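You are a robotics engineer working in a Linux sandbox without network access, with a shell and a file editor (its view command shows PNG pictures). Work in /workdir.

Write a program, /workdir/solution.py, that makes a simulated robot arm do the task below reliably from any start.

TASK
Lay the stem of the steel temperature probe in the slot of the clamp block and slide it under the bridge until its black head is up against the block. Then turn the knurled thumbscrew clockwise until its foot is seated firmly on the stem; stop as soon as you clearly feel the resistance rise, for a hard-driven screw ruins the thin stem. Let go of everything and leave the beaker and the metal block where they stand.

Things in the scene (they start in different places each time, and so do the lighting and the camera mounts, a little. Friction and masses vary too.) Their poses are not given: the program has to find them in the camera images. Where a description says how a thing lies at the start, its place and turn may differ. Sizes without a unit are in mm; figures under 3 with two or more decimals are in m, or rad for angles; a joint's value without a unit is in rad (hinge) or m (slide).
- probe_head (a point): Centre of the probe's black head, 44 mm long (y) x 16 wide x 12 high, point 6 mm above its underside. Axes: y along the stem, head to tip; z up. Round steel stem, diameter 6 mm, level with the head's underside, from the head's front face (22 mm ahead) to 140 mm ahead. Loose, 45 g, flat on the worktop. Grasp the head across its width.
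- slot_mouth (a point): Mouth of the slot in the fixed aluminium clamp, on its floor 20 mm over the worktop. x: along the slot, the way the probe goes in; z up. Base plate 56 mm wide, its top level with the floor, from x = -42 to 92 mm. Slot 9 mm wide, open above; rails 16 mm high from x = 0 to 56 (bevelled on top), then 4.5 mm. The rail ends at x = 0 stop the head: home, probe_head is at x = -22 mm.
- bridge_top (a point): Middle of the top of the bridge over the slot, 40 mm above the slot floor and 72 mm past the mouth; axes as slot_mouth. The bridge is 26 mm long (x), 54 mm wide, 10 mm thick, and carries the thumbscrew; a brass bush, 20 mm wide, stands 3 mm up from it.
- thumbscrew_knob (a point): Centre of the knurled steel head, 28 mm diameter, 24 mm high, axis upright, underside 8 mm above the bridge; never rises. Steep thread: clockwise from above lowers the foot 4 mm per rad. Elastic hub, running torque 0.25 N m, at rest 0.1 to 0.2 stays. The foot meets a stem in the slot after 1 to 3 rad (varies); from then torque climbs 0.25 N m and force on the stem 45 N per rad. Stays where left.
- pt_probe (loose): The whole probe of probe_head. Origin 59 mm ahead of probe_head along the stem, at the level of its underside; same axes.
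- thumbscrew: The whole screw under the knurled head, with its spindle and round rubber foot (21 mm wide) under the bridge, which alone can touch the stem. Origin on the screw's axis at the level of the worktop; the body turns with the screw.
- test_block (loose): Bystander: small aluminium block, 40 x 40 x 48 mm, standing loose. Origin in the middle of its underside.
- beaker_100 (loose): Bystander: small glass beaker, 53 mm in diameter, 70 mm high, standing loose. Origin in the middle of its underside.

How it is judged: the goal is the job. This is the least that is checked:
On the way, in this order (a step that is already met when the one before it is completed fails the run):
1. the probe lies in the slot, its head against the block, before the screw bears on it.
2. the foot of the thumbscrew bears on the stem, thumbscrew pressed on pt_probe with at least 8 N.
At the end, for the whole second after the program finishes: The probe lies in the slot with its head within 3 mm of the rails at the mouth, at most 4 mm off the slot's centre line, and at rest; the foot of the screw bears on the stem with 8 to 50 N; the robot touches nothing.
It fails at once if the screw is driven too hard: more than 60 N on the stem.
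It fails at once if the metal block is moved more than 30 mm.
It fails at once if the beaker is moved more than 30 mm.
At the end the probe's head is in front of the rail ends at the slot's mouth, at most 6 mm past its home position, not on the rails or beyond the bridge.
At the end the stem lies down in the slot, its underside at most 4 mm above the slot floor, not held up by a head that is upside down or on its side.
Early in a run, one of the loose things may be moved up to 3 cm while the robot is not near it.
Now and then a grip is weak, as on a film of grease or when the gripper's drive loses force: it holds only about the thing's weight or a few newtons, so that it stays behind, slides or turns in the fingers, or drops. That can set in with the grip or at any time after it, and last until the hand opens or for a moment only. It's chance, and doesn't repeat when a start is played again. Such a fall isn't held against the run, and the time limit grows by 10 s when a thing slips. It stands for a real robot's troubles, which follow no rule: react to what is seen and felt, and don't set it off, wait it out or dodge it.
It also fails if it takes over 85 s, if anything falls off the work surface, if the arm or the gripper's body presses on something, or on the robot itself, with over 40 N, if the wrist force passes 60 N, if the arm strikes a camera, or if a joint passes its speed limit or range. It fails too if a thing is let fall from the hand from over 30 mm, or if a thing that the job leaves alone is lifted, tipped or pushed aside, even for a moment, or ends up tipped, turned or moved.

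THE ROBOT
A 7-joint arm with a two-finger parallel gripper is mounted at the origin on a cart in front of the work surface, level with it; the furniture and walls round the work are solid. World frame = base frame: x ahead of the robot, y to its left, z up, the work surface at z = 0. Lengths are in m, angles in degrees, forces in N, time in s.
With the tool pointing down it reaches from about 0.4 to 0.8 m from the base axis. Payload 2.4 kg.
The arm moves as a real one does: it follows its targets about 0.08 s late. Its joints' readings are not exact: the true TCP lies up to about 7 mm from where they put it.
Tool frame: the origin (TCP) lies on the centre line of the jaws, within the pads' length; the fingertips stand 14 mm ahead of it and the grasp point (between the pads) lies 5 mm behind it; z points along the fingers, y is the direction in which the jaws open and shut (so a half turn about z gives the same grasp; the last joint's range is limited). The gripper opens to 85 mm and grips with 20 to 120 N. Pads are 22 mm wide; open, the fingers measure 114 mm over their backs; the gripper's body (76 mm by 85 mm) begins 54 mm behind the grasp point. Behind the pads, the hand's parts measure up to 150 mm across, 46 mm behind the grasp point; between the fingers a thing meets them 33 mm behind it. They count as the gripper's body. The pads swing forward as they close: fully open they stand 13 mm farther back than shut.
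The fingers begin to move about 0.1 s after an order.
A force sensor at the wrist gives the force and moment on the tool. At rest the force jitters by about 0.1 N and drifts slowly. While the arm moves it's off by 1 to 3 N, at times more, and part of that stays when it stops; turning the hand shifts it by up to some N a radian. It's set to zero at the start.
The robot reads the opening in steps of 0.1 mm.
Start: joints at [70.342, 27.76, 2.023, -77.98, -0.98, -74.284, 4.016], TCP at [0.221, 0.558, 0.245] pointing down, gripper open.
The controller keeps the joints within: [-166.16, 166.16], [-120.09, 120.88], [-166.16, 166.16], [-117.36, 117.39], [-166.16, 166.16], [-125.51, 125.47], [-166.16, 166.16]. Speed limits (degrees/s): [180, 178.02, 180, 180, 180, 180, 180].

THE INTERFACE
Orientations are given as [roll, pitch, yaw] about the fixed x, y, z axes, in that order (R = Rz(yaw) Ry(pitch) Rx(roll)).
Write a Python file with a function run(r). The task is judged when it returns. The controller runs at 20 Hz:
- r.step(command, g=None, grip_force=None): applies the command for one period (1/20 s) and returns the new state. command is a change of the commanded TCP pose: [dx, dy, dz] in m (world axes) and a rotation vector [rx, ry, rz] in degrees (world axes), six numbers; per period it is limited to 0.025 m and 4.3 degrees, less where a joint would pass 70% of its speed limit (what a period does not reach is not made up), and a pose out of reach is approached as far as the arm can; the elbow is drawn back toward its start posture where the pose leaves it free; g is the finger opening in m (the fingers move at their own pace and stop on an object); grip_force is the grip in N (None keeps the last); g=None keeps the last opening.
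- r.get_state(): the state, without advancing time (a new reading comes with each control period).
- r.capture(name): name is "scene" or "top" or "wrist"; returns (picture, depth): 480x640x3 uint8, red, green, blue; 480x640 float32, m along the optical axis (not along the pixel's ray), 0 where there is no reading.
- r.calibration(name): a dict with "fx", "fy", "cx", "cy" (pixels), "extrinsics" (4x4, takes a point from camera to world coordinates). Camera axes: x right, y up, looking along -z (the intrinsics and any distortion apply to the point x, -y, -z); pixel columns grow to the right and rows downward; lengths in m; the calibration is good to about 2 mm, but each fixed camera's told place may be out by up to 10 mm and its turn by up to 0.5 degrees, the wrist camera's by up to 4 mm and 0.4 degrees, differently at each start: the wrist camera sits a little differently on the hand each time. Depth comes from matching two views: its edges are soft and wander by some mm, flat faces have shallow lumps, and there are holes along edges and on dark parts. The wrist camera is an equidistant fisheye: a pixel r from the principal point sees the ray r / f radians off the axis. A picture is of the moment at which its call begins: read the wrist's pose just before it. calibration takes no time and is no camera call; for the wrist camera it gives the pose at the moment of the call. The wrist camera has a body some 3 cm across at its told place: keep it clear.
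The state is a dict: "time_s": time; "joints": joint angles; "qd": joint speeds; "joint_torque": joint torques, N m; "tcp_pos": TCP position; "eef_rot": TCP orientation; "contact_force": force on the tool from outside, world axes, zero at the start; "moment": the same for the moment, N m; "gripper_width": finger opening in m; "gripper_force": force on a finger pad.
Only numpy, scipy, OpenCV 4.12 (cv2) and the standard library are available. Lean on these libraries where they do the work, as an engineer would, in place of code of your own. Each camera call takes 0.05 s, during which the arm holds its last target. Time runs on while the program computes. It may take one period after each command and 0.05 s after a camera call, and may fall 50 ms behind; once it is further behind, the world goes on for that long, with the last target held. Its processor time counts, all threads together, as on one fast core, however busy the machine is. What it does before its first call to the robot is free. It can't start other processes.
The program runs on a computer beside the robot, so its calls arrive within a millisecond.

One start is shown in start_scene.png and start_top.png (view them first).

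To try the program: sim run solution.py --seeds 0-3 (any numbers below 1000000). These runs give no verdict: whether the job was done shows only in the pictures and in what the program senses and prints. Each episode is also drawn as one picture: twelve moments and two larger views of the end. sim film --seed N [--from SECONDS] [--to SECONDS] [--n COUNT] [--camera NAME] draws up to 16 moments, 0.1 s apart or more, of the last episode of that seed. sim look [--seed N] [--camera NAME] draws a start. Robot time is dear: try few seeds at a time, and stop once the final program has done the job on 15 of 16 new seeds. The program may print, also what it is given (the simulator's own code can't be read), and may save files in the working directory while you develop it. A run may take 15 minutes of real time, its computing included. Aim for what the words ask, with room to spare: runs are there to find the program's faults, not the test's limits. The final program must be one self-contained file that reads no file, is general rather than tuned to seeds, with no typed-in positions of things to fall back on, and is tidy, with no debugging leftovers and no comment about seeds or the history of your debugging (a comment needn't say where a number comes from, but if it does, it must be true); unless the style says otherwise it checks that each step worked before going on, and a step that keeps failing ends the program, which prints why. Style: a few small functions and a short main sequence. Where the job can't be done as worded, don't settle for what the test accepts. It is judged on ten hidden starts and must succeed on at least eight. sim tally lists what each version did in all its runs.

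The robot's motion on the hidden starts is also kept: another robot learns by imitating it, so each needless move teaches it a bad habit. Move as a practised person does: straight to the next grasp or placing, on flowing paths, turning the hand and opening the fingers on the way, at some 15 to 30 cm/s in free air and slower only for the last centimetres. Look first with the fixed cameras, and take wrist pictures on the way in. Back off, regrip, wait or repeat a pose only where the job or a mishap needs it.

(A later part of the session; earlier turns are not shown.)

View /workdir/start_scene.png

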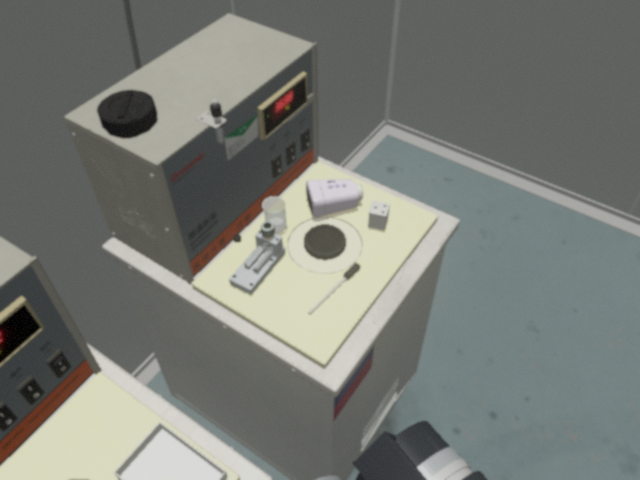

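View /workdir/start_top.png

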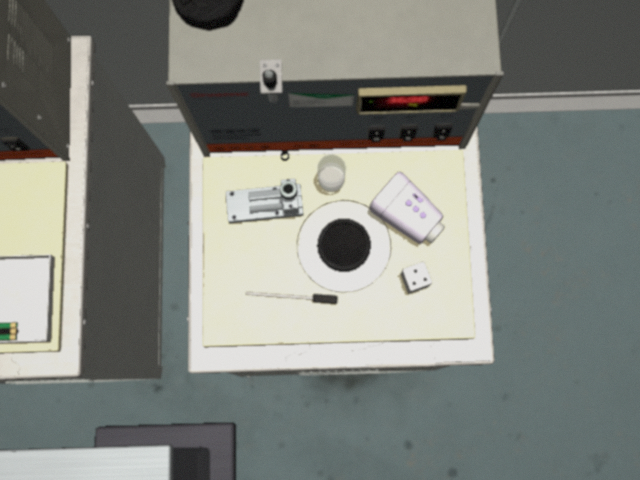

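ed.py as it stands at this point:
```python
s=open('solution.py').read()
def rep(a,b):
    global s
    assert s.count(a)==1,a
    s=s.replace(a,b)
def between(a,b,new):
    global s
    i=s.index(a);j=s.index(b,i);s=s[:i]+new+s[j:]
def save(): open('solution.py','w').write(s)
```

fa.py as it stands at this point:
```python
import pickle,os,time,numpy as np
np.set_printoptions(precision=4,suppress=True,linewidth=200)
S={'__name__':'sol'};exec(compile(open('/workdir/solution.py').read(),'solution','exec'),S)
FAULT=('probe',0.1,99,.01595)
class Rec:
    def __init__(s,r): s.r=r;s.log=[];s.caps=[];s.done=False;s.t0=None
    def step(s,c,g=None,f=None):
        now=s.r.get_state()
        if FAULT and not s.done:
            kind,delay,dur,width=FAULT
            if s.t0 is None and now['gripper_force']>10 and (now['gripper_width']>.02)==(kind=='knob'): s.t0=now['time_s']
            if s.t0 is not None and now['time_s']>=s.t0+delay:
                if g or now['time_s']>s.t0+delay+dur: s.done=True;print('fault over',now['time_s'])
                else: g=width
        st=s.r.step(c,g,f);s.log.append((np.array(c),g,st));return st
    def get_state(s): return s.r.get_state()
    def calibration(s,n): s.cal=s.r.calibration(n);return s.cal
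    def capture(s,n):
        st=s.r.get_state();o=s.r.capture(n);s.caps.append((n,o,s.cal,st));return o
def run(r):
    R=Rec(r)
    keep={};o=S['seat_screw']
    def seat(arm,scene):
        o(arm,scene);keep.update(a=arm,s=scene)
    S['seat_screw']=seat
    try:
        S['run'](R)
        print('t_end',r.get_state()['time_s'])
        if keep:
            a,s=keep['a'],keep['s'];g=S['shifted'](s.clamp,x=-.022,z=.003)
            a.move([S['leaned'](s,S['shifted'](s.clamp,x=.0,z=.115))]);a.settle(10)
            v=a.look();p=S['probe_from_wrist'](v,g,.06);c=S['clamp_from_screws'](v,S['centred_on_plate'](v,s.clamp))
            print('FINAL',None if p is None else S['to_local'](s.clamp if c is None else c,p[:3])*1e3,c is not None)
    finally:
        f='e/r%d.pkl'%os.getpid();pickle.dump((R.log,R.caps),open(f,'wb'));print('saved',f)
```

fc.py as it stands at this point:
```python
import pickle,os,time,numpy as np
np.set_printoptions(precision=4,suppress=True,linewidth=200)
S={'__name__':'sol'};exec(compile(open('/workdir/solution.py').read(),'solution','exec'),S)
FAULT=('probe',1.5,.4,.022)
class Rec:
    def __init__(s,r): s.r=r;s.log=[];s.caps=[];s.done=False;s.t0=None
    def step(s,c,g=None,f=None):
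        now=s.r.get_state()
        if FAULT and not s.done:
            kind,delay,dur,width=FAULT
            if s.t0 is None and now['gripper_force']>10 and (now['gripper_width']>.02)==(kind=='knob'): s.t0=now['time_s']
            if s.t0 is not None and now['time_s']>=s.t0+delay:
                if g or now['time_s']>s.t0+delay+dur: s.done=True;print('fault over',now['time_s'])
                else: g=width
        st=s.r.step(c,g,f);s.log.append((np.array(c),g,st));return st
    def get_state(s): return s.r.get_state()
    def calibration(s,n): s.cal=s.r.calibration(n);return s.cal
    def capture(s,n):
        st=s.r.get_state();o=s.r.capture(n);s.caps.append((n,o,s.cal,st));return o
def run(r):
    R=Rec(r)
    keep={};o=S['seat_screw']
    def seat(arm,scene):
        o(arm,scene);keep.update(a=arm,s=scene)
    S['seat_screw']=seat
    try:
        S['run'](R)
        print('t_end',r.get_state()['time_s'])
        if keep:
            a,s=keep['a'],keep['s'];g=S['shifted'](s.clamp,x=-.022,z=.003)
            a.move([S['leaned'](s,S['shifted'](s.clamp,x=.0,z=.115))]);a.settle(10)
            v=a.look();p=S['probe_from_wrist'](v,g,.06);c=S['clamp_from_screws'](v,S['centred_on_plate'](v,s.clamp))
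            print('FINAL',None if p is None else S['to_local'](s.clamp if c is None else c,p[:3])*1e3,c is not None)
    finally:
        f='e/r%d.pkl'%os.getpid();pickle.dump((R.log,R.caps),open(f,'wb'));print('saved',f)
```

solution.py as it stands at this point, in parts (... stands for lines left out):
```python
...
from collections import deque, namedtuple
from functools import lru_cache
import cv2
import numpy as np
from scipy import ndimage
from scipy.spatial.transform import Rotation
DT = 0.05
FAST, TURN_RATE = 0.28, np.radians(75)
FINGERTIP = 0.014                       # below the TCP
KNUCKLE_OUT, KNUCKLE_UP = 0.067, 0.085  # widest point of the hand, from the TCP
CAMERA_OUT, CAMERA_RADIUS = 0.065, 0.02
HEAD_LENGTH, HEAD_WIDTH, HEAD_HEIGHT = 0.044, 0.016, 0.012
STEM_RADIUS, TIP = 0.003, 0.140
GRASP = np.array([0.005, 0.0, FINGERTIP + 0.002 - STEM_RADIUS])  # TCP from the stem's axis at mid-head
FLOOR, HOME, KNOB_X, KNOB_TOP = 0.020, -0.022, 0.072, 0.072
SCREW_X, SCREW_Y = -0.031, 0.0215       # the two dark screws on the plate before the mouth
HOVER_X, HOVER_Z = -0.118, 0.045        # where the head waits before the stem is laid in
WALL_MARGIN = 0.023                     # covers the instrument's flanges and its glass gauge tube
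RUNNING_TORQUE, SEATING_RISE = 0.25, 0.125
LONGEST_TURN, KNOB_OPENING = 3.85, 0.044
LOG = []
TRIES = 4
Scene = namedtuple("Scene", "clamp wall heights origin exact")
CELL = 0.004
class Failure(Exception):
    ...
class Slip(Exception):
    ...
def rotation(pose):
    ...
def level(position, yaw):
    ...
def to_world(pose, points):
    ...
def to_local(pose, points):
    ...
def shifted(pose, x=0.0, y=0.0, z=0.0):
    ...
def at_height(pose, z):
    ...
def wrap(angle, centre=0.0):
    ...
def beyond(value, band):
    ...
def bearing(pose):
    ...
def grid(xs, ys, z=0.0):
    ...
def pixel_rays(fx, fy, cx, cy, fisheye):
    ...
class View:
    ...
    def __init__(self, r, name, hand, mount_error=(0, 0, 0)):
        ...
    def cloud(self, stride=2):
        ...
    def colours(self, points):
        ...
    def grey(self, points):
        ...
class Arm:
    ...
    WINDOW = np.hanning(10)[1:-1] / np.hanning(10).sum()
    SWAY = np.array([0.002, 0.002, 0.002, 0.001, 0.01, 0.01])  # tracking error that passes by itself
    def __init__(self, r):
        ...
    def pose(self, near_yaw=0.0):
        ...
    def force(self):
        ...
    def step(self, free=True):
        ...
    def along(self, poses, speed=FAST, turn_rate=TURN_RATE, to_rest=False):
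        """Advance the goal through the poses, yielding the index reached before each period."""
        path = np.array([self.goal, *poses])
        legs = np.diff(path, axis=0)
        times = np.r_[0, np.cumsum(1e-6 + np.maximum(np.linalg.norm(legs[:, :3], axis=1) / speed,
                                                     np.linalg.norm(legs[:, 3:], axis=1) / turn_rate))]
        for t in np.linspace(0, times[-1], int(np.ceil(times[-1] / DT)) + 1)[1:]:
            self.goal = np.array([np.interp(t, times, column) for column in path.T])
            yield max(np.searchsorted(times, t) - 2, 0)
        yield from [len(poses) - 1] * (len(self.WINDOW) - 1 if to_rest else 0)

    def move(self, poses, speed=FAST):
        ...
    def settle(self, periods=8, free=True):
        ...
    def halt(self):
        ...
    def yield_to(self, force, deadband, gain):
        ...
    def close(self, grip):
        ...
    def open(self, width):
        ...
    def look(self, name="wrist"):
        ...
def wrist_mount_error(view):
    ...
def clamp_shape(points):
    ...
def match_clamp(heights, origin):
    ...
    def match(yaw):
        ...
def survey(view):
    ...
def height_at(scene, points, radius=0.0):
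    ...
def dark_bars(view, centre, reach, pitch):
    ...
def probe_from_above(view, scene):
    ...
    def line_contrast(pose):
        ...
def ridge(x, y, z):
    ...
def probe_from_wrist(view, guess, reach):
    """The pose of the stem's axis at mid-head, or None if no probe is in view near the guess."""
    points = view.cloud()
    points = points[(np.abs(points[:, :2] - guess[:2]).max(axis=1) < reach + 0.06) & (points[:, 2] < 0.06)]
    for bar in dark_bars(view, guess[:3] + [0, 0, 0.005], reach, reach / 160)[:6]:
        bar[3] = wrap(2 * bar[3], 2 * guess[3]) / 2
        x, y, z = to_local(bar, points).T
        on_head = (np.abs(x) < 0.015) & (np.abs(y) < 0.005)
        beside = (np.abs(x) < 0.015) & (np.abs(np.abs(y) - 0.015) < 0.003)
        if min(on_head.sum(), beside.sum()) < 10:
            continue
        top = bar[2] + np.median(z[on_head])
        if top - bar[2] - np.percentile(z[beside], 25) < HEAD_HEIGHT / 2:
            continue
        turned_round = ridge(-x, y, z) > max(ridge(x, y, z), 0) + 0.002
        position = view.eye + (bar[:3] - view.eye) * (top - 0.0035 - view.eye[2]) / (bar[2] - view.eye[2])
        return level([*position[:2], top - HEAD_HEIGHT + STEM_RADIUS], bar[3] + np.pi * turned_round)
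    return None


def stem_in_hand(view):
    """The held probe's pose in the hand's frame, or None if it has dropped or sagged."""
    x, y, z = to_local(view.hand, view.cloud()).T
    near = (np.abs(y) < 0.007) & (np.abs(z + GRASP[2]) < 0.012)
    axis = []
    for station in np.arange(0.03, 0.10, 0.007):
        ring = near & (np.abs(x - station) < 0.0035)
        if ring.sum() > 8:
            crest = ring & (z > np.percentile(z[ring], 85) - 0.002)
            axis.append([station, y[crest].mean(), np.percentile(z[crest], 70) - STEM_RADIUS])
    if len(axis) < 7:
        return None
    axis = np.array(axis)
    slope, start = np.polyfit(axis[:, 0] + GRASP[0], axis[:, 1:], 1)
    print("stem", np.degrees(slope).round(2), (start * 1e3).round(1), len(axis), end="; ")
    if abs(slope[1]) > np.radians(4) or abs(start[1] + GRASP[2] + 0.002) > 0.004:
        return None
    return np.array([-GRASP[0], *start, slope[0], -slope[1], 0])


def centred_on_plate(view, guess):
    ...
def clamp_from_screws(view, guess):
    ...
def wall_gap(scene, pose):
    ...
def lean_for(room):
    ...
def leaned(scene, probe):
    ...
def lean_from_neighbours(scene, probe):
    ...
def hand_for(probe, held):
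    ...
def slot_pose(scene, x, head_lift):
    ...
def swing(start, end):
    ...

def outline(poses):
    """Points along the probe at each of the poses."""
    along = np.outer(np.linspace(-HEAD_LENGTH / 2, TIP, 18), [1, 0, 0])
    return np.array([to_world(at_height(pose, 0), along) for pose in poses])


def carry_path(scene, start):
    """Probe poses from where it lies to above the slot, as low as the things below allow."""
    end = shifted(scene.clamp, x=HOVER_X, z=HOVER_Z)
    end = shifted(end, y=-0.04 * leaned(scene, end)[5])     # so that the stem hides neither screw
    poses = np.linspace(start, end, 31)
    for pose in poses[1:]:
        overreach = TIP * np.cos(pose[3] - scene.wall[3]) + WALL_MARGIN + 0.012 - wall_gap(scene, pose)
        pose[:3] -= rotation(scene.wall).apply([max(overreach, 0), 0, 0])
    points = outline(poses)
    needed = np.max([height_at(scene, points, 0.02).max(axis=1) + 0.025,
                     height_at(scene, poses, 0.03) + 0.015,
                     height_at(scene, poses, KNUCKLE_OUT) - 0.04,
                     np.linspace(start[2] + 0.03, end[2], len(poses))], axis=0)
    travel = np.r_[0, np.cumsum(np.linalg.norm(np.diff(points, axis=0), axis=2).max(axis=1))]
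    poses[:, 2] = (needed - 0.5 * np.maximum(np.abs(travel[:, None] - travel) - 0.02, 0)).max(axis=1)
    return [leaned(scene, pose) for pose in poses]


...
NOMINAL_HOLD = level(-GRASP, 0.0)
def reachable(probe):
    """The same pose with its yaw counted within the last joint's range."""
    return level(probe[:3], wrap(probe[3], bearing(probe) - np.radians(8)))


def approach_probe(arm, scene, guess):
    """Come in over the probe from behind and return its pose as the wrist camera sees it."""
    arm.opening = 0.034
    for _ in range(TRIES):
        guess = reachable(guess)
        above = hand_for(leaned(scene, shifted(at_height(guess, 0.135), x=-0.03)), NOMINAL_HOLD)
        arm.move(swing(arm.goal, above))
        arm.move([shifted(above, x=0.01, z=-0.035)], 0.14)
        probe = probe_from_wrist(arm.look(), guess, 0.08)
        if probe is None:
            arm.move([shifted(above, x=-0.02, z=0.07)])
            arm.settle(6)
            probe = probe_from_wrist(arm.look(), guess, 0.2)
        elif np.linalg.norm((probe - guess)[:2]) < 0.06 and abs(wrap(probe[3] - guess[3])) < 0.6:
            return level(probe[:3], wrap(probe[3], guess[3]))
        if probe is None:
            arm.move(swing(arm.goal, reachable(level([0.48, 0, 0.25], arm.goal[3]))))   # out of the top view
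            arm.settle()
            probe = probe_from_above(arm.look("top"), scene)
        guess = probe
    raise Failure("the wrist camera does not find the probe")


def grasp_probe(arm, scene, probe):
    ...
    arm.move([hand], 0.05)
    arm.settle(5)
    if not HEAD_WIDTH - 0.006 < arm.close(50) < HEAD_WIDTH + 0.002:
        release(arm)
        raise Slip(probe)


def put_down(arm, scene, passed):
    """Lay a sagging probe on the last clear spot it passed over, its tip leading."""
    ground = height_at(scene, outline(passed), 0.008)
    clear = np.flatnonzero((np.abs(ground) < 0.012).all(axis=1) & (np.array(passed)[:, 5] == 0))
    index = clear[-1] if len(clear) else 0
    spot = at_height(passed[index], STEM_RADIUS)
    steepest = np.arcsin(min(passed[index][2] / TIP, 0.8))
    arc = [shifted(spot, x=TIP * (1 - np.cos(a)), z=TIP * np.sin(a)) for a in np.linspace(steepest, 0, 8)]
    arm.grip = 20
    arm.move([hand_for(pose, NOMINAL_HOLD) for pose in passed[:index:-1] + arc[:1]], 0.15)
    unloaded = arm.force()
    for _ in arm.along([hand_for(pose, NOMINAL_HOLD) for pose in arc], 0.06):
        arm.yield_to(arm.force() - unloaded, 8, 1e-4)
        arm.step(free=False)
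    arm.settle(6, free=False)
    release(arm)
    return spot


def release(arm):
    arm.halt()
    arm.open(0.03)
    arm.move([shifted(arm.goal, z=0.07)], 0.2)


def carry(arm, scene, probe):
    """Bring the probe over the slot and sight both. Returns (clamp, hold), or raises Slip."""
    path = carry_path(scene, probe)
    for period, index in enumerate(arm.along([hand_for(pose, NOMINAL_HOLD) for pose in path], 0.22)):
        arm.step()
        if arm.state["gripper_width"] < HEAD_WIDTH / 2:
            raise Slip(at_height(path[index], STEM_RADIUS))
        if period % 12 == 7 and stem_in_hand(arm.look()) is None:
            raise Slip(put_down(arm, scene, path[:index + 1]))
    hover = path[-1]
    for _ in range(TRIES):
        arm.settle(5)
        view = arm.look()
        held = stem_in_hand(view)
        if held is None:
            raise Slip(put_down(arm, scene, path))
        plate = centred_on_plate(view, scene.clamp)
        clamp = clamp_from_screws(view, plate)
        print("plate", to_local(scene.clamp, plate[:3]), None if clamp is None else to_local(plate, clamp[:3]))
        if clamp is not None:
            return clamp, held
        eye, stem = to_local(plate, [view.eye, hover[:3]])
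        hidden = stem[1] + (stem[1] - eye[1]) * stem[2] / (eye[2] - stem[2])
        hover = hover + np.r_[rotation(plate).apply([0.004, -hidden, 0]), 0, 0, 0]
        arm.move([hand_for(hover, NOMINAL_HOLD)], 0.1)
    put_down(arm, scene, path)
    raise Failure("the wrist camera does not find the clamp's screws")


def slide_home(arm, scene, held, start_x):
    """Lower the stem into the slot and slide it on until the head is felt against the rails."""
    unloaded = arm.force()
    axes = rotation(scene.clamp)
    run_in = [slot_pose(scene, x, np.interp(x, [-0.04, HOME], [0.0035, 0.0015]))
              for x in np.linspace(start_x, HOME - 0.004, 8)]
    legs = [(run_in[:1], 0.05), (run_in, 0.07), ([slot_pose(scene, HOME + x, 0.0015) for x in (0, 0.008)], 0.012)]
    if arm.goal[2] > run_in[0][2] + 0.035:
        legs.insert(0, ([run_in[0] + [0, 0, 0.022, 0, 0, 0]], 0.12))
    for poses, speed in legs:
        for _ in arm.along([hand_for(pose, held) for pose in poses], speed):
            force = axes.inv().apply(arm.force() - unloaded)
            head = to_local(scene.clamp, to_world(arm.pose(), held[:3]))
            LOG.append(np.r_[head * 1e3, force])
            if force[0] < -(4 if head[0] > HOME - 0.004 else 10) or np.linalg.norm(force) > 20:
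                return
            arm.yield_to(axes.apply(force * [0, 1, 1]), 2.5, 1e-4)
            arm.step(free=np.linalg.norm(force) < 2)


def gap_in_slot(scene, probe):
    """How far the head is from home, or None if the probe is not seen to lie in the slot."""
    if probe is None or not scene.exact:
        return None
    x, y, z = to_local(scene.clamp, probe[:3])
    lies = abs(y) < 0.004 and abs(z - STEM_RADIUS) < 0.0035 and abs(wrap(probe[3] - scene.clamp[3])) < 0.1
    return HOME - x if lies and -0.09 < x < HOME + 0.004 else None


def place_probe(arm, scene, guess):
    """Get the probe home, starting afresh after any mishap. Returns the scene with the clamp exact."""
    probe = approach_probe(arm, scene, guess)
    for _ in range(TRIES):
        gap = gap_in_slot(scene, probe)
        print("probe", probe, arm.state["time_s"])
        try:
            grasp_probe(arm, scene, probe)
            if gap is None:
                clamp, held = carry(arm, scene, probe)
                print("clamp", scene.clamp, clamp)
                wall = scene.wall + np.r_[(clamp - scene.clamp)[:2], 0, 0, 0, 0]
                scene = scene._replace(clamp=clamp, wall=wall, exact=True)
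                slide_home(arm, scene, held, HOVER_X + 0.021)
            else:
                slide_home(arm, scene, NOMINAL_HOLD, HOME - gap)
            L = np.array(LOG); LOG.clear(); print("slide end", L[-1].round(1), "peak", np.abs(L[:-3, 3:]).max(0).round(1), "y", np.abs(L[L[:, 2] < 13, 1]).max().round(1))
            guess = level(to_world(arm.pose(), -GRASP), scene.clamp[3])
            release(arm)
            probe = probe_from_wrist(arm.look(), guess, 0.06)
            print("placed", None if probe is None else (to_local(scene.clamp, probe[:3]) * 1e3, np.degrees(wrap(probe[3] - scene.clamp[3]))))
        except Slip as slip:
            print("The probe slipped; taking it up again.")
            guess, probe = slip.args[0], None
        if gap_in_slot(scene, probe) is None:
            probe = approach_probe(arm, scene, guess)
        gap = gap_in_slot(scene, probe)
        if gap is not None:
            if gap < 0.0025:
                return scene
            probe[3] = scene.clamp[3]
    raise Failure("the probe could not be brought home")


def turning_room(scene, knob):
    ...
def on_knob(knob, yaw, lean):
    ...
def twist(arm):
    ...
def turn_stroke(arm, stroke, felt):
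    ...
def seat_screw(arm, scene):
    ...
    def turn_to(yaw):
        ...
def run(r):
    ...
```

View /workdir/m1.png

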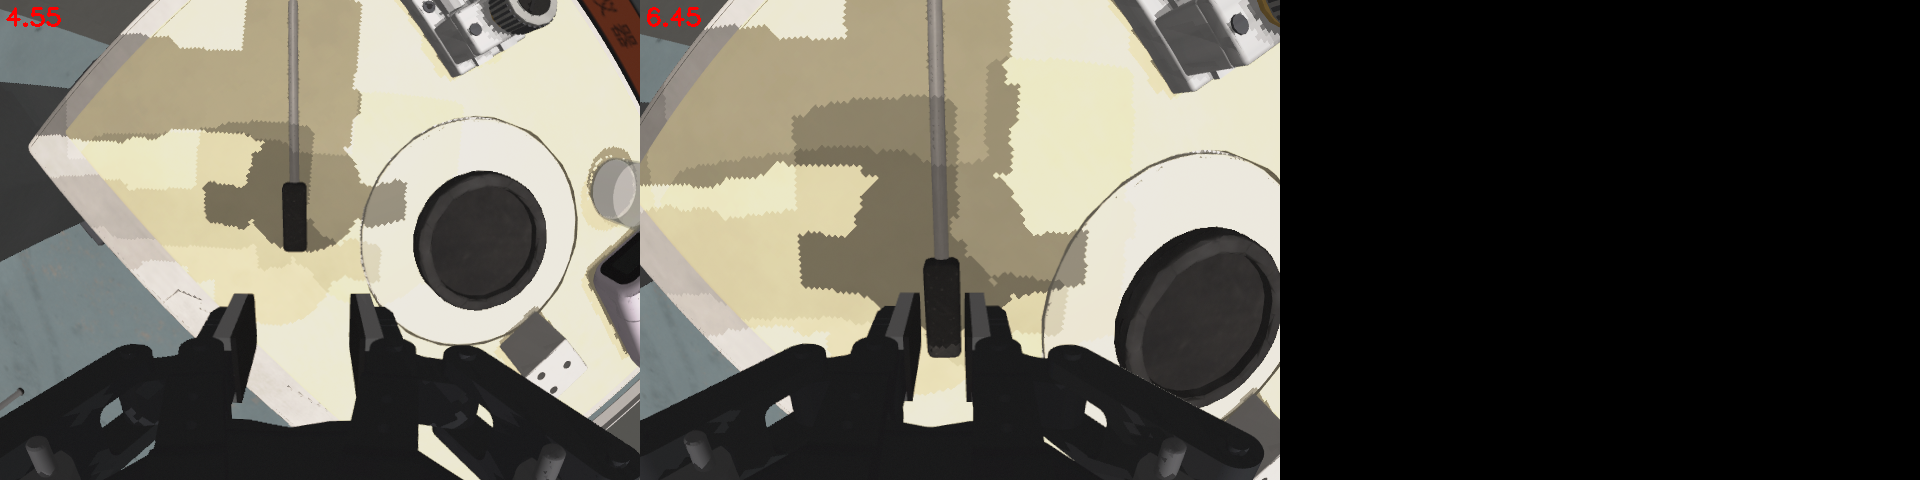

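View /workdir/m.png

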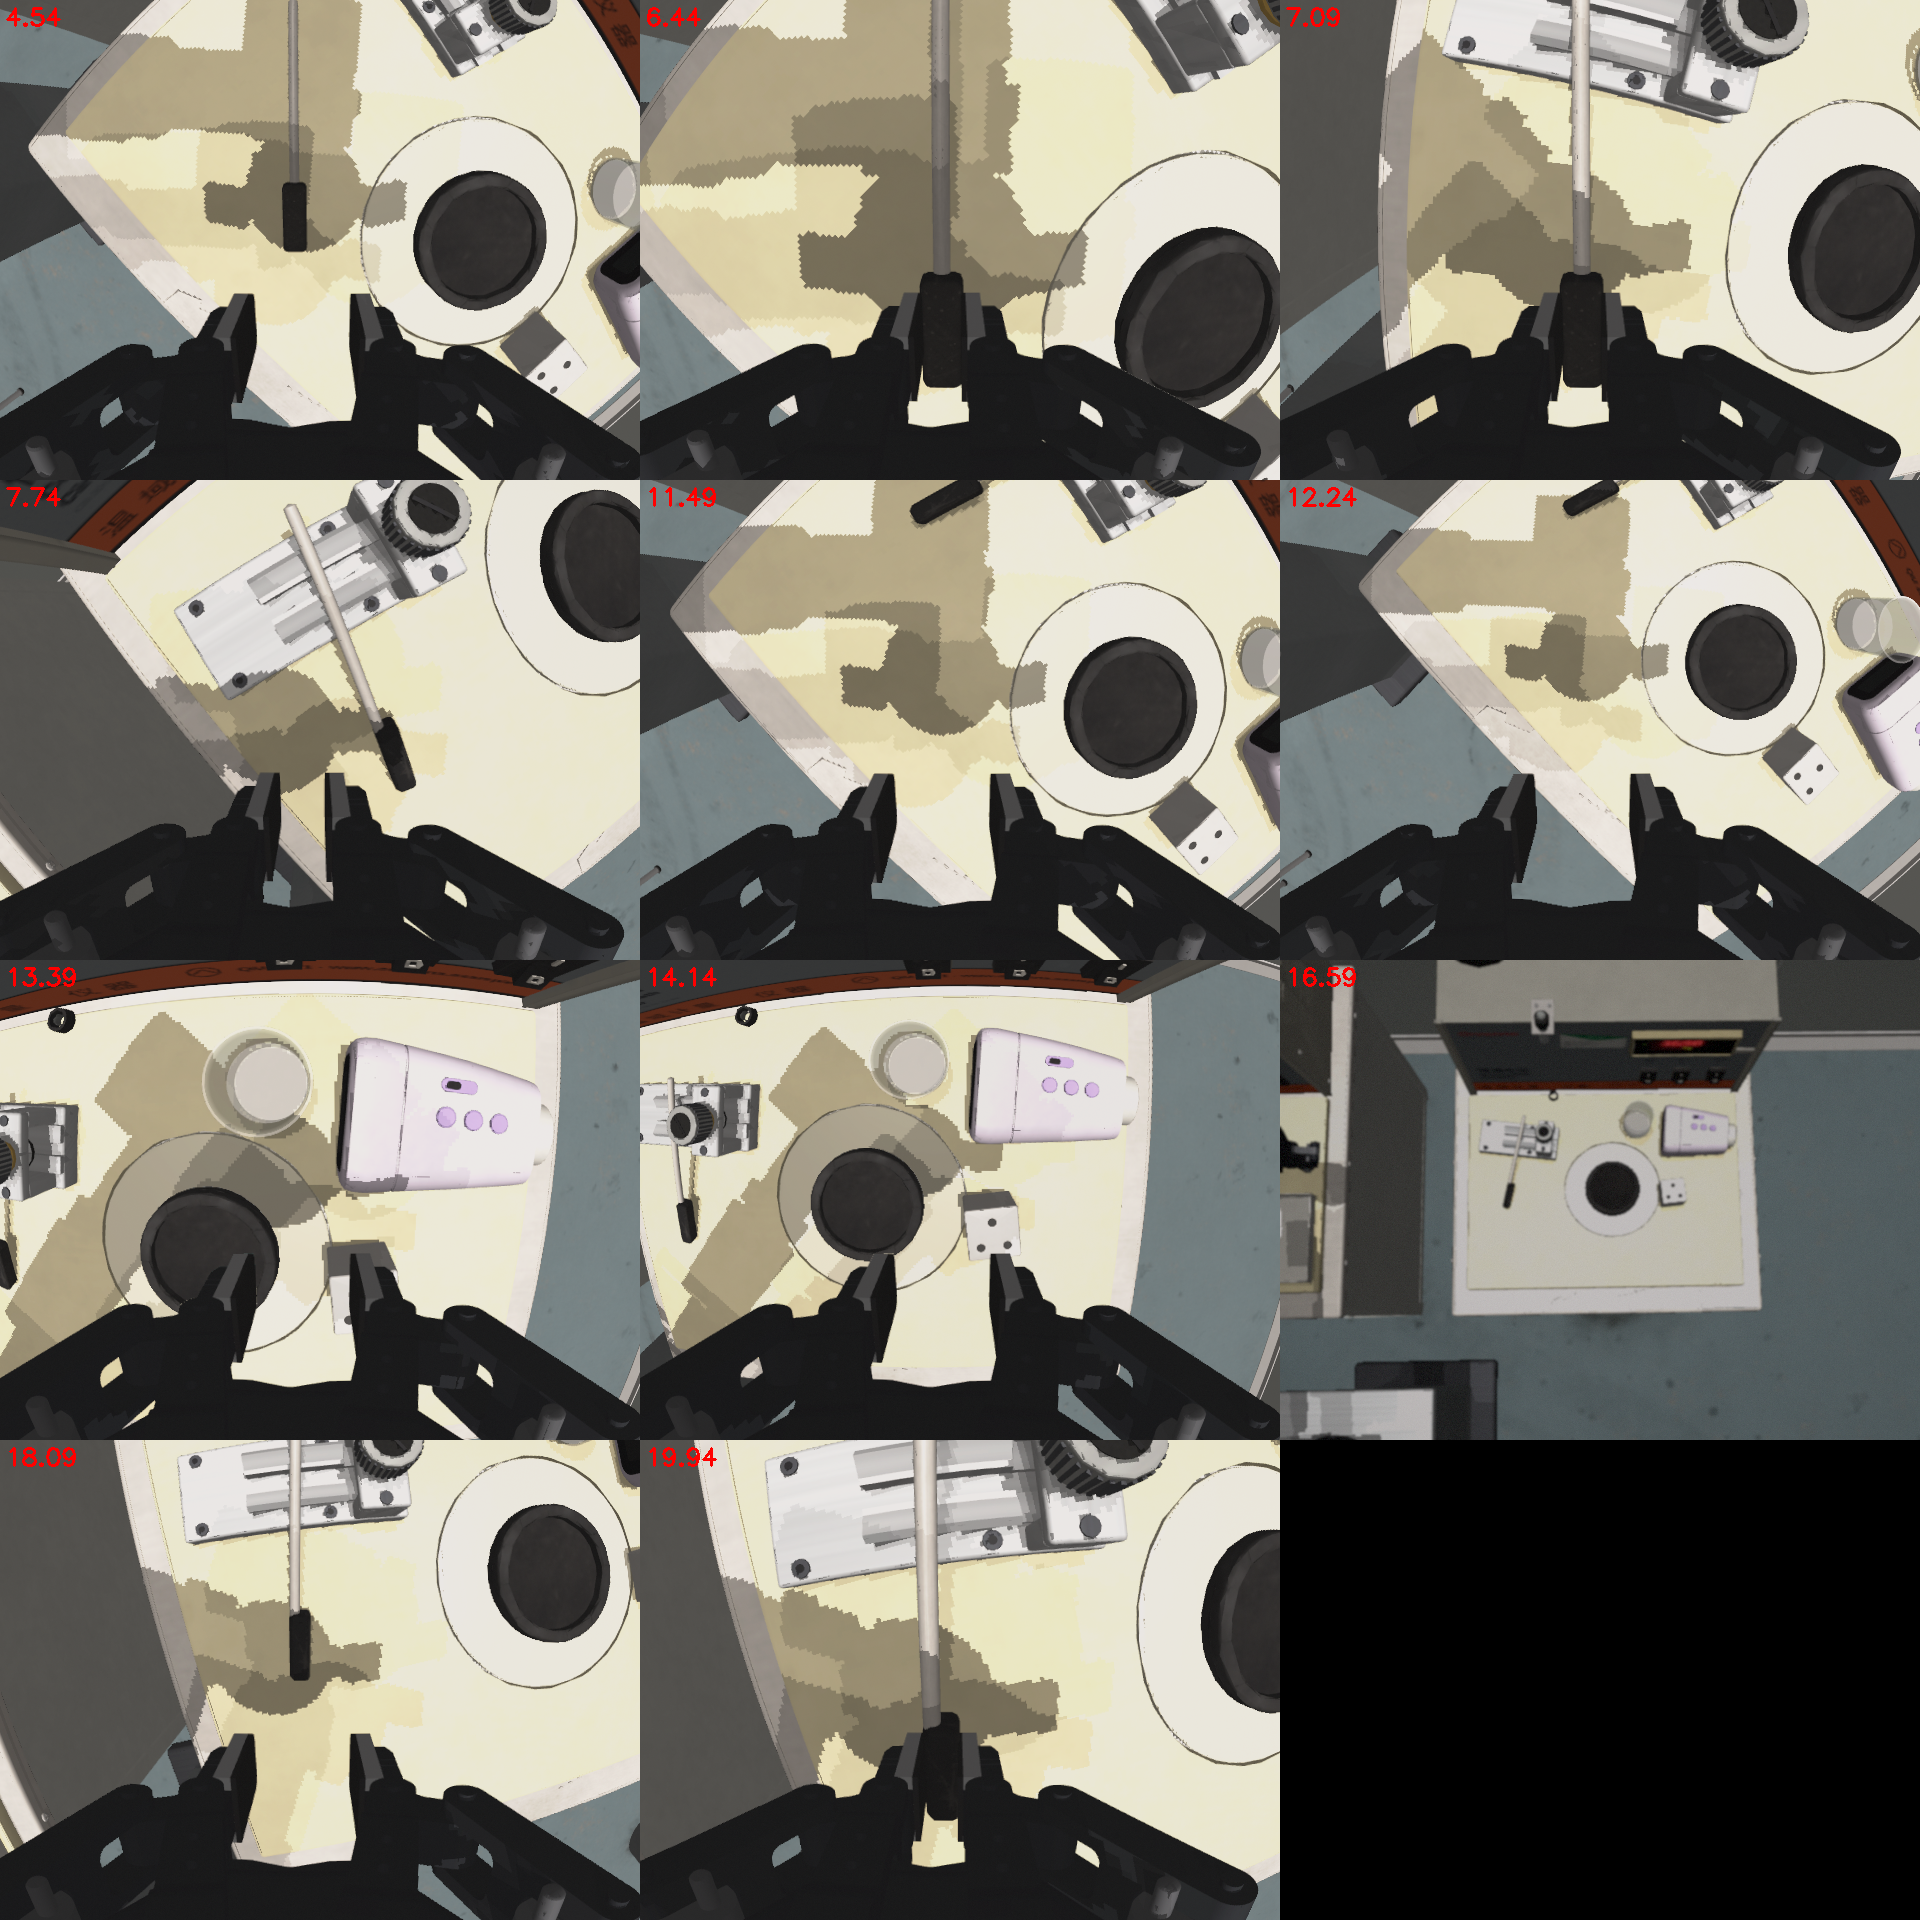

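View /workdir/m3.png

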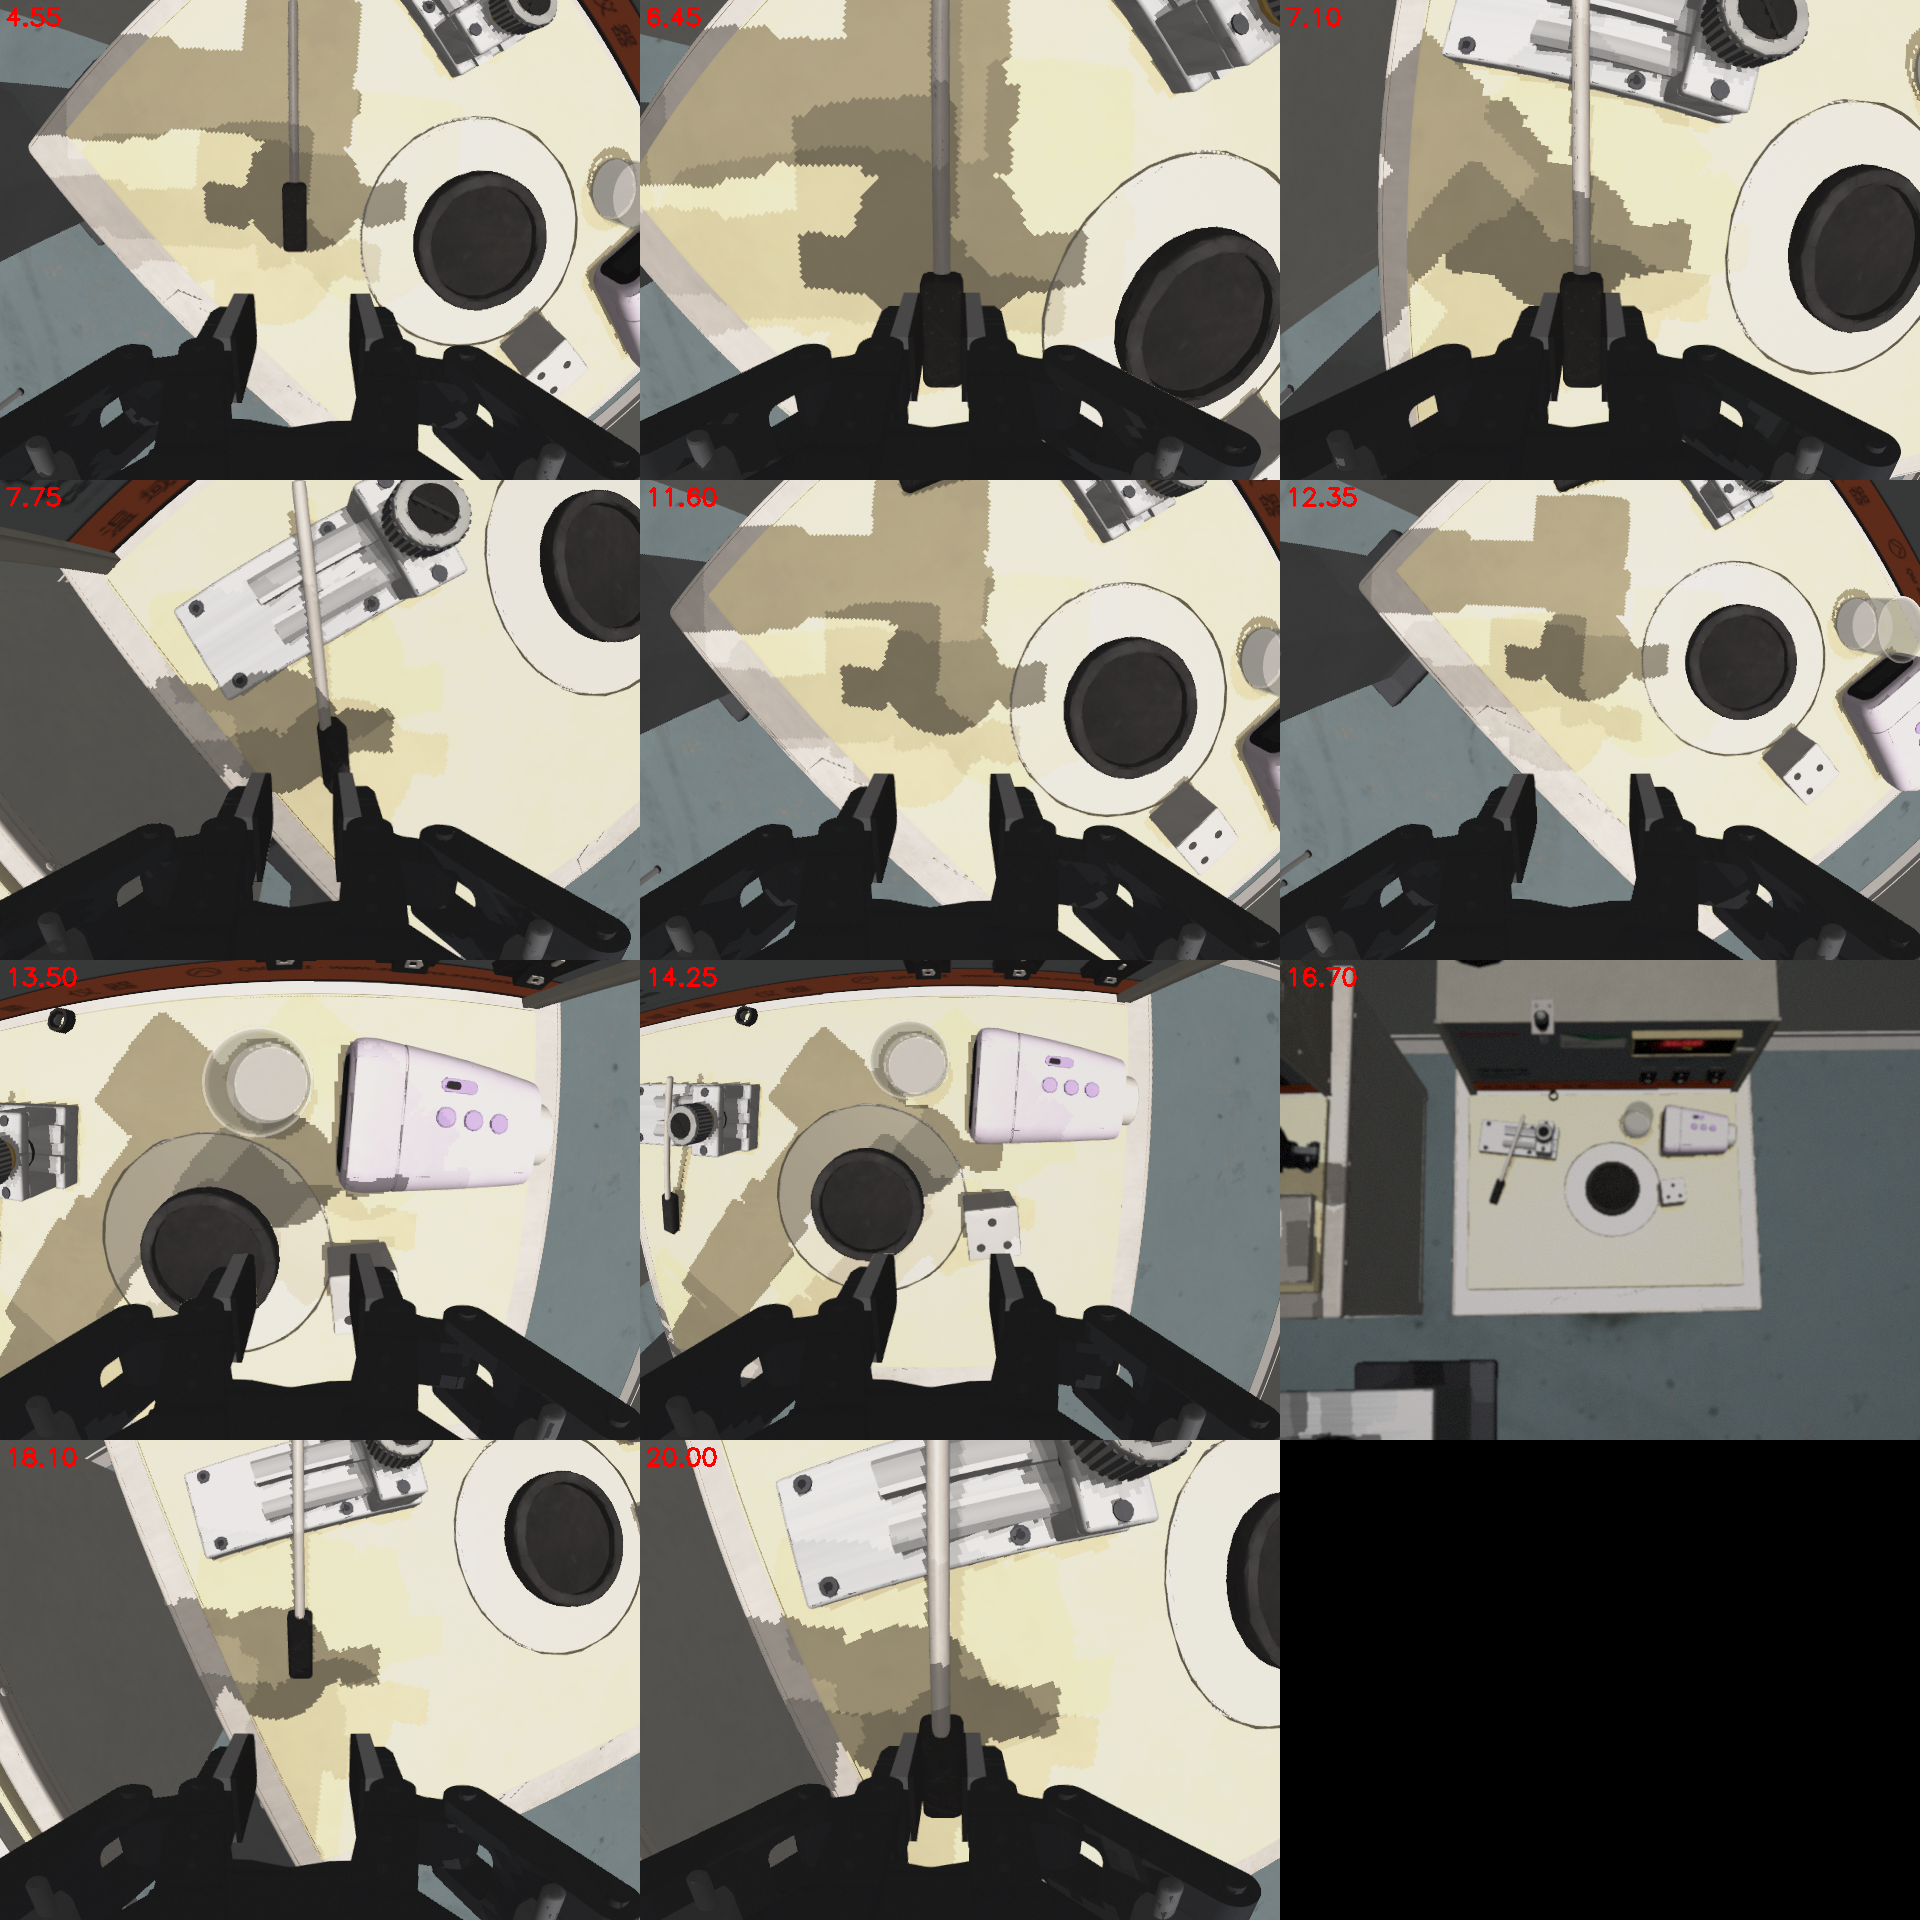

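```bash
cd /workdir; python3 - <<'E'
from ed import *
between("        beside = (np.abs(x) < 0.015) & (np.abs(np.abs(y)","def stem_in_hand",'''        sides = [(np.abs(x) < 0.015) & (np.abs(y - offset) < 0.003) for offset in (-0.015, 0.015)]
        if min(part.sum() for part in (on_head, *sides)) < 10:
            continue
        top = np.median(z[on_head])
        if top - max(np.percentile(z[side], 25) for side in sides) < HEAD_HEIGHT / 2:
            continue
        ahead = -1 if ridge(-x, y, z) > max(ridge(x, y, z), 0) + 0.002 else 1
        pitch = -np.arctan(np.polyfit(ahead * x[on_head], z[on_head], 1)[0])
        position = view.eye + (bar[:3] - view.eye) * (1 + (top - 0.0035) / (bar[2] - view.eye[2]))
        probe = np.r_[position[:2], bar[2] + top, bar[3] + np.pi * (ahead < 0), pitch * (abs(pitch) > 0.1), 0]
        return shifted(probe, z=STEM_RADIUS - HEAD_HEIGHT)
    return None


def head_in_hand(view):
    x, y, z = to_local(view.hand, view.cloud()).T
    return np.count_nonzero((np.abs(x) < 0.015) & (np.abs(y) < 0.004) & (np.abs(z + 0.006) < 0.012)) > 60


''')
rep('''"""The held probe's pose in the hand's frame, or None if it has dropped or sagged."""''','''"""The held probe's pose in the hand's frame, or None if it is not held level and upright."""''')
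rep("""    if abs(slope[1]) > np.radians(4) or abs(start[1] + GRASP[2] + 0.002) > 0.004:
""","""    if np.abs(slope).max() > np.radians(4) or abs(start[0]) > 0.002 or abs(start[1] + GRASP[2] + 0.0015) > 0.004:
""")
rep("""def carry_path(scene, start):
    \"\"\"Probe poses from where it lies to above the slot, as low as the things below allow.\"\"\"
    end = shifted(scene.clamp, x=HOVER_X, z=HOVER_Z)
    end = shifted(end, y=-0.04 * leaned(scene, end)[5])     # so that the stem hides neither screw
    poses = np.linspace(start, end, 31)
""","""def carry_path(scene, start, end):
    \"\"\"Level probe poses from above where it lies to the end, as low as the things below allow.\"\"\"
    poses = np.linspace(level(start[:3], start[3]), level(end[:3], end[3]), 31)
""")
rep("return level(probe[:3], wrap(probe[3], bearing(probe) - np.radians(8)))","return np.r_[probe[:3], wrap(probe[3], bearing(probe) - np.radians(8)), probe[4:]]")
rep("""        arm.move(swing(arm.goal, above))
""","""        if arm.goal[2] < above[2] - 0.02:
            arm.move([np.r_[arm.goal[:2], above[2], arm.goal[3:]]])
        arm.move(swing(arm.goal, above))
""")
rep("return level(probe[:3], wrap(probe[3], guess[3]))","return np.r_[probe[:3], wrap(probe[3], guess[3]), probe[4:]]")
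rep("probe_from_wrist(arm.look(), guess, 0.2)","probe_from_wrist(arm.look(), guess, 0.16)")
between("def put_down","def slide_home",'''def release(arm):
    arm.halt()
    arm.open(0.03)
    arm.move([shifted(arm.goal, z=0.07)], 0.2)


def carry(arm, poses, speed):
    """Take the probe through the poses, yielding each period; raises Slip if the fingers come together."""
    for _ in arm.along([hand_for(pose, NOMINAL_HOLD) for pose in poses], speed):
        arm.step()
        if arm.state["gripper_width"] < HEAD_WIDTH / 2:
            raise Slip(at_height(arm.pose(arm.goal[3]), STEM_RADIUS))
        yield


def put_back(arm, scene, spot):
    """Lay a badly held probe down on the clear spot, its sagging tip first."""
    spot = level(spot[:3], spot[3])
    path = carry_path(scene, spot, arm.goal - [0, 0, GRASP[2], 0, 0, 0])
    steepest = np.arcsin(min(path[0][2] / TIP, 0.8))
    arc = [shifted(spot, x=TIP * (1 - np.cos(a)), z=TIP * np.sin(a) + 0.002) for a in np.linspace(steepest, 0, 8)]
    for _ in carry(arm, path[:0:-1] + arc[:1], 0.18):
        pass
    arm.grip = 20
    arm.settle(4)
    unloaded = arm.force()
    for _ in carry(arm, arc + [spot], 0.03):
        if np.linalg.norm(arm.force() - unloaded) > 8:
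            break
    release(arm)


def check_hold(arm, scene, view, spot):
    """The probe's pose in the hand. If it is gone, or has to be put back, raises Slip."""
    held = stem_in_hand(view)
    if held is not None:
        return held
    if not head_in_hand(view):
        raise Slip(at_height(view.hand, STEM_RADIUS))
    put_back(arm, scene, spot)
    raise Slip(spot)


def bring_over_slot(arm, scene, probe, spot):
    """Carry the probe to above the slot, and return the clamp's exact pose and the probe's in the hand."""
    hover = shifted(scene.clamp, x=HOVER_X, z=HOVER_Z)
    hover = shifted(hover, y=-0.04 * leaned(scene, hover)[5])   # so that the stem hides neither screw
    path = carry_path(scene, probe, hover)
    for period, _ in enumerate(carry(arm, path, 0.22)):
        if period % 12 == 7:
            check_hold(arm, scene, arm.look(), spot)
    hover = path[-1]
    for _ in range(TRIES):
        arm.settle(5)
        view = arm.look()
        held = check_hold(arm, scene, view, spot)
        plate = centred_on_plate(view, scene.clamp)
        clamp = clamp_from_screws(view, plate)
        print("plate", to_local(scene.clamp, plate[:3]), None if clamp is None else to_local(plate, clamp[:3]))
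        if clamp is not None:
            return clamp, held
        eye, stem = to_local(plate, [view.eye, hover[:3]])
        hidden = stem[1] + (stem[1] - eye[1]) * stem[2] / (eye[2] - stem[2])
        hover = hover + np.r_[rotation(plate).apply([0.004, -hidden, 0]), 0, 0, 0]
        arm.move([hand_for(hover, NOMINAL_HOLD)], 0.1)
    put_back(arm, scene, spot)
    raise Failure("the wrist camera does not find the clamp's screws")


''')
rep("clamp, held = carry(arm, scene, probe)","clamp, held = bring_over_slot(arm, scene, probe, spot)")
rep("    probe = approach_probe(arm, scene, guess)\n    for _","    probe = spot = approach_probe(arm, scene, guess)\n    for _")
rep("""yielding the index reached before each period""","yielding before each period")
rep("            yield max(np.searchsorted(times, t) - 2, 0)\n","            yield\n")
rep("yield from [len(poses) - 1] * (len(self.WINDOW) - 1 if to_rest else 0)","yield from range(len(self.WINDOW) - 1 if to_rest else 0)")
save()
E
mk(){ sed "s/^FAULT=None/FAULT=$2/" dev.py > f$1.py; }
mk a "('probe',0.1,99,.01595)"; mk b "('probe',.9,99,.0156)"; mk c "('probe',1.5,.4,.022)"; mk e "('probe',.9,99,.0153)"
for k in a b c e; do sim run f$k.py --seeds 7 > o$k.txt & done; wait; cat o[abce].txt
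```

```text
seed 7: ran (26.77 s, 0.12 s of it while the program computed)
  peaks (forces smoothed over 0.04 s; joint_speed as a share of its limit): {'wrist_N': 11.41, 'joint_speed': 0.46}
  printed:
    probe [ 0.4012 -0.3648  0.0036  0.8761 -0.      0.    ] 4.5667
    grasp roll 0.0
    The probe slipped; taking it up again.
    fault over 6.5167
    probe [ 0.3991 -0.3637  0.0035  0.8699 -0.      0.    ] 7.3167
    grasp roll 0.0
    stem [-0.22 -0.07] [  0.  -14.6] 10; stem [-0.32  0.05] [  0.1 -14.7] 10; stem [0.   0.02] [ -0.3 -14.8] 10; stem [-0.17 -0.17] [ -0.1 -14.5] 10; stem [-0.2  -0.07] [ -0.1 -14.6] 10; screws 1.5766587 0.04288171356257351
    plate [-0.     -0.0035 -0.0013] [-0.0045  0.0006  0.    ]
    clamp [ 0.5772 -0.277   0.02   -1.7279  0.      0.    ] [ 0.575  -0.2721  0.0187 -1.6813  0.      0.    ]
    slide end [-21.3   0.    4.3  -4.4  -0.6   5.9] peak [1.1 1.1 2.3] y 1.2
    placed (array([-21.5607,   0.0699,   4.6766]), np.float64(0.3679164844210535))
    knob [ 0.5671 -0.3436  0.0787 -1.6813  0.      0.    ] 0.09769608862734423 [   0.      -31.5984 -197.214 ]
    stroke 2.88 [0.   0.21 0.24 0.23 0.24 0.23 0.24 0.25 0.24 0.23 0.24 0.25 0.26 0.25 0.24 0.26] 7.4 160.0
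    stroke 0.51 [0.03 0.21 0.32] 8.3 128.0
    The probe is home and the thumbscrew is seated.
    t_end 24.0167
    screws 1.5991769 0.04294901208153306
    FINAL [-22.2862   0.1519   3.5508] True
    saved e/r2005.pkl
seed 7 drawn, picture: /workdir/pics/film_39_7.png
1 run
seed 7: ran (23.08 s, 0.13 s of it while the program computed)
  peaks (forces smoothed over 0.04 s; joint_speed as a share of its limit): {'wrist_N': 7.26, 'joint_speed': 0.43}
  printed:
    probe [ 0.4012 -0.3648  0.0036  0.8761 -0.      0.    ] 4.5833
    grasp roll 0.0
    stem [ 0.3  -0.26] [ -0.1 -14.4] 10; The probe slipped; taking it up again.
    fault over 7.1833
    probe [ 0.4404 -0.2775  0.0059  0.1386 -0.      0.    ] 7.9833
    grasp roll 0.0
    stem [ 0.96 -0.6 ] [-1.6 -4. ] 10; The probe slipped; taking it up again.
    probe [ 0.4014 -0.3632  0.0047  0.8652  0.      0.    ] 13.7833
    grasp roll 0.0
    The probe slipped; taking it up again.
    probe [ 0.3994 -0.3607  0.0048  0.8721  0.      0.    ] 16.4333
    grasp roll 0.0
    stem [ 0.24 -4.7 ] [-0.1 -8.2] 10; The probe slipped; taking it up again.
    Stopped: the probe could not be brought home.
    t_end 21.7833
    saved e/r2004.pkl
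seed 7 drawn, picture: /workdir/pics/film_38_7.png
1 run
seed 7: ran (26.47 s, 0.12 s of it while the program computed)
  peaks (forces smoothed over 0.04 s; joint_speed as a share of its limit): {'wrist_N': 7.26, 'joint_speed': 0.57}
  printed:
    probe [ 0.4012 -0.3648  0.0036  0.8761 -0.      0.    ] 4.5667
    grasp roll 0.0
    stem [ 0.06 -0.08] [  0.  -14.6] 10; stem [ 0.23 -0.29] [ -0.3 -14.4] 10; The probe slipped; taking it up again.
    fault over 7.8167
    probe [ 0.4844 -0.2607  0.0104 -0.3672 -0.3086  0.    ] 8.5167
    grasp roll 0.0
    stem [-0.06 -1.86] [-0.2 -9.1] 10; The probe slipped; taking it up again.
    probe [ 0.3983 -0.3662  0.0048  0.8695  0.      0.    ] 14.6167
    grasp roll 0.0
    stem [-0.07 -3.09] [-0.2 -8. ] 10; The probe slipped; taking it up again.
    probe [ 0.4004 -0.3643  0.0048  0.8761  0.      0.    ] 19.8667
    grasp roll 0.0
    stem [-0.07 -3.17] [-0.2 -8. ] 10; The probe slipped; taking it up again.
    Stopped: the probe could not be brought home.
    t_end 25.1667
    saved e/r2002.pkl
seed 7 drawn, picture: /workdir/pics/film_37_7.png
1 run
seed 7: ran (27.18 s, 0.13 s of it while the program computed)
  peaks (forces smoothed over 0.04 s; joint_speed as a share of its limit): {'wrist_N': 9.36, 'joint_speed': 0.44}
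  printed:
    probe [ 0.4012 -0.3648  0.0036  0.8761 -0.      0.    ] 4.5833
    grasp roll 0.0
    stem [ 0.04 -0.15] [  0.  -14.4] 10; The probe slipped; taking it up again.
    fault over 7.1833
    probe [ 0.4523 -0.3046  0.0098  0.2235 -0.2691  0.    ] 7.9833
    grasp roll 0.0
    stem [-0.73  0.11] [  0.1 -14.7] 10; stem [-0.55 -0.16] [ -0.1 -14.4] 10; stem [-0.56  0.05] [ -0.2 -14.6] 10; stem [-0.38 -0.17] [ -0.6 -14.4] 10; screws 1.5809779 0.042953965683591576
    plate [ 0.     -0.0033 -0.0013] [-0.0045  0.0003  0.    ]
    clamp [ 0.5772 -0.277   0.02   -1.7279  0.      0.    ] [ 0.575  -0.2721  0.0187 -1.6818  0.      0.    ]
    slide end [-19.5   0.    4.5  -4.8  -0.    3.2] peak [1.  1.  1.4] y 1.2
    placed (array([-21.5478,   0.5009,   4.6885]), np.float64(0.5033726783489767))
    knob [ 0.5671 -0.3436  0.0787 -1.6818  0.      0.    ] 0.09772971001932494 [   0.      -31.5435 -197.2156]
    stroke 2.88 [0.03 0.22 0.23 0.23 0.24 0.24 0.25 0.24 0.23 0.25 0.25 0.24 0.25 0.26 0.26 0.25] 7.2 160.0
    stroke 0.56 [0.02 0.22 0.32 0.39] 7.9 130.0
    The probe is home and the thumbscrew is seated.
    t_end 24.3833
    screws 1.6083478 0.04296282620377534
    FINAL [-22.2597   0.6656   3.5971] True
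    saved e/r2000.pkl
seed 7 drawn, picture: /workdir/pics/film_36_7.png
1 run
```

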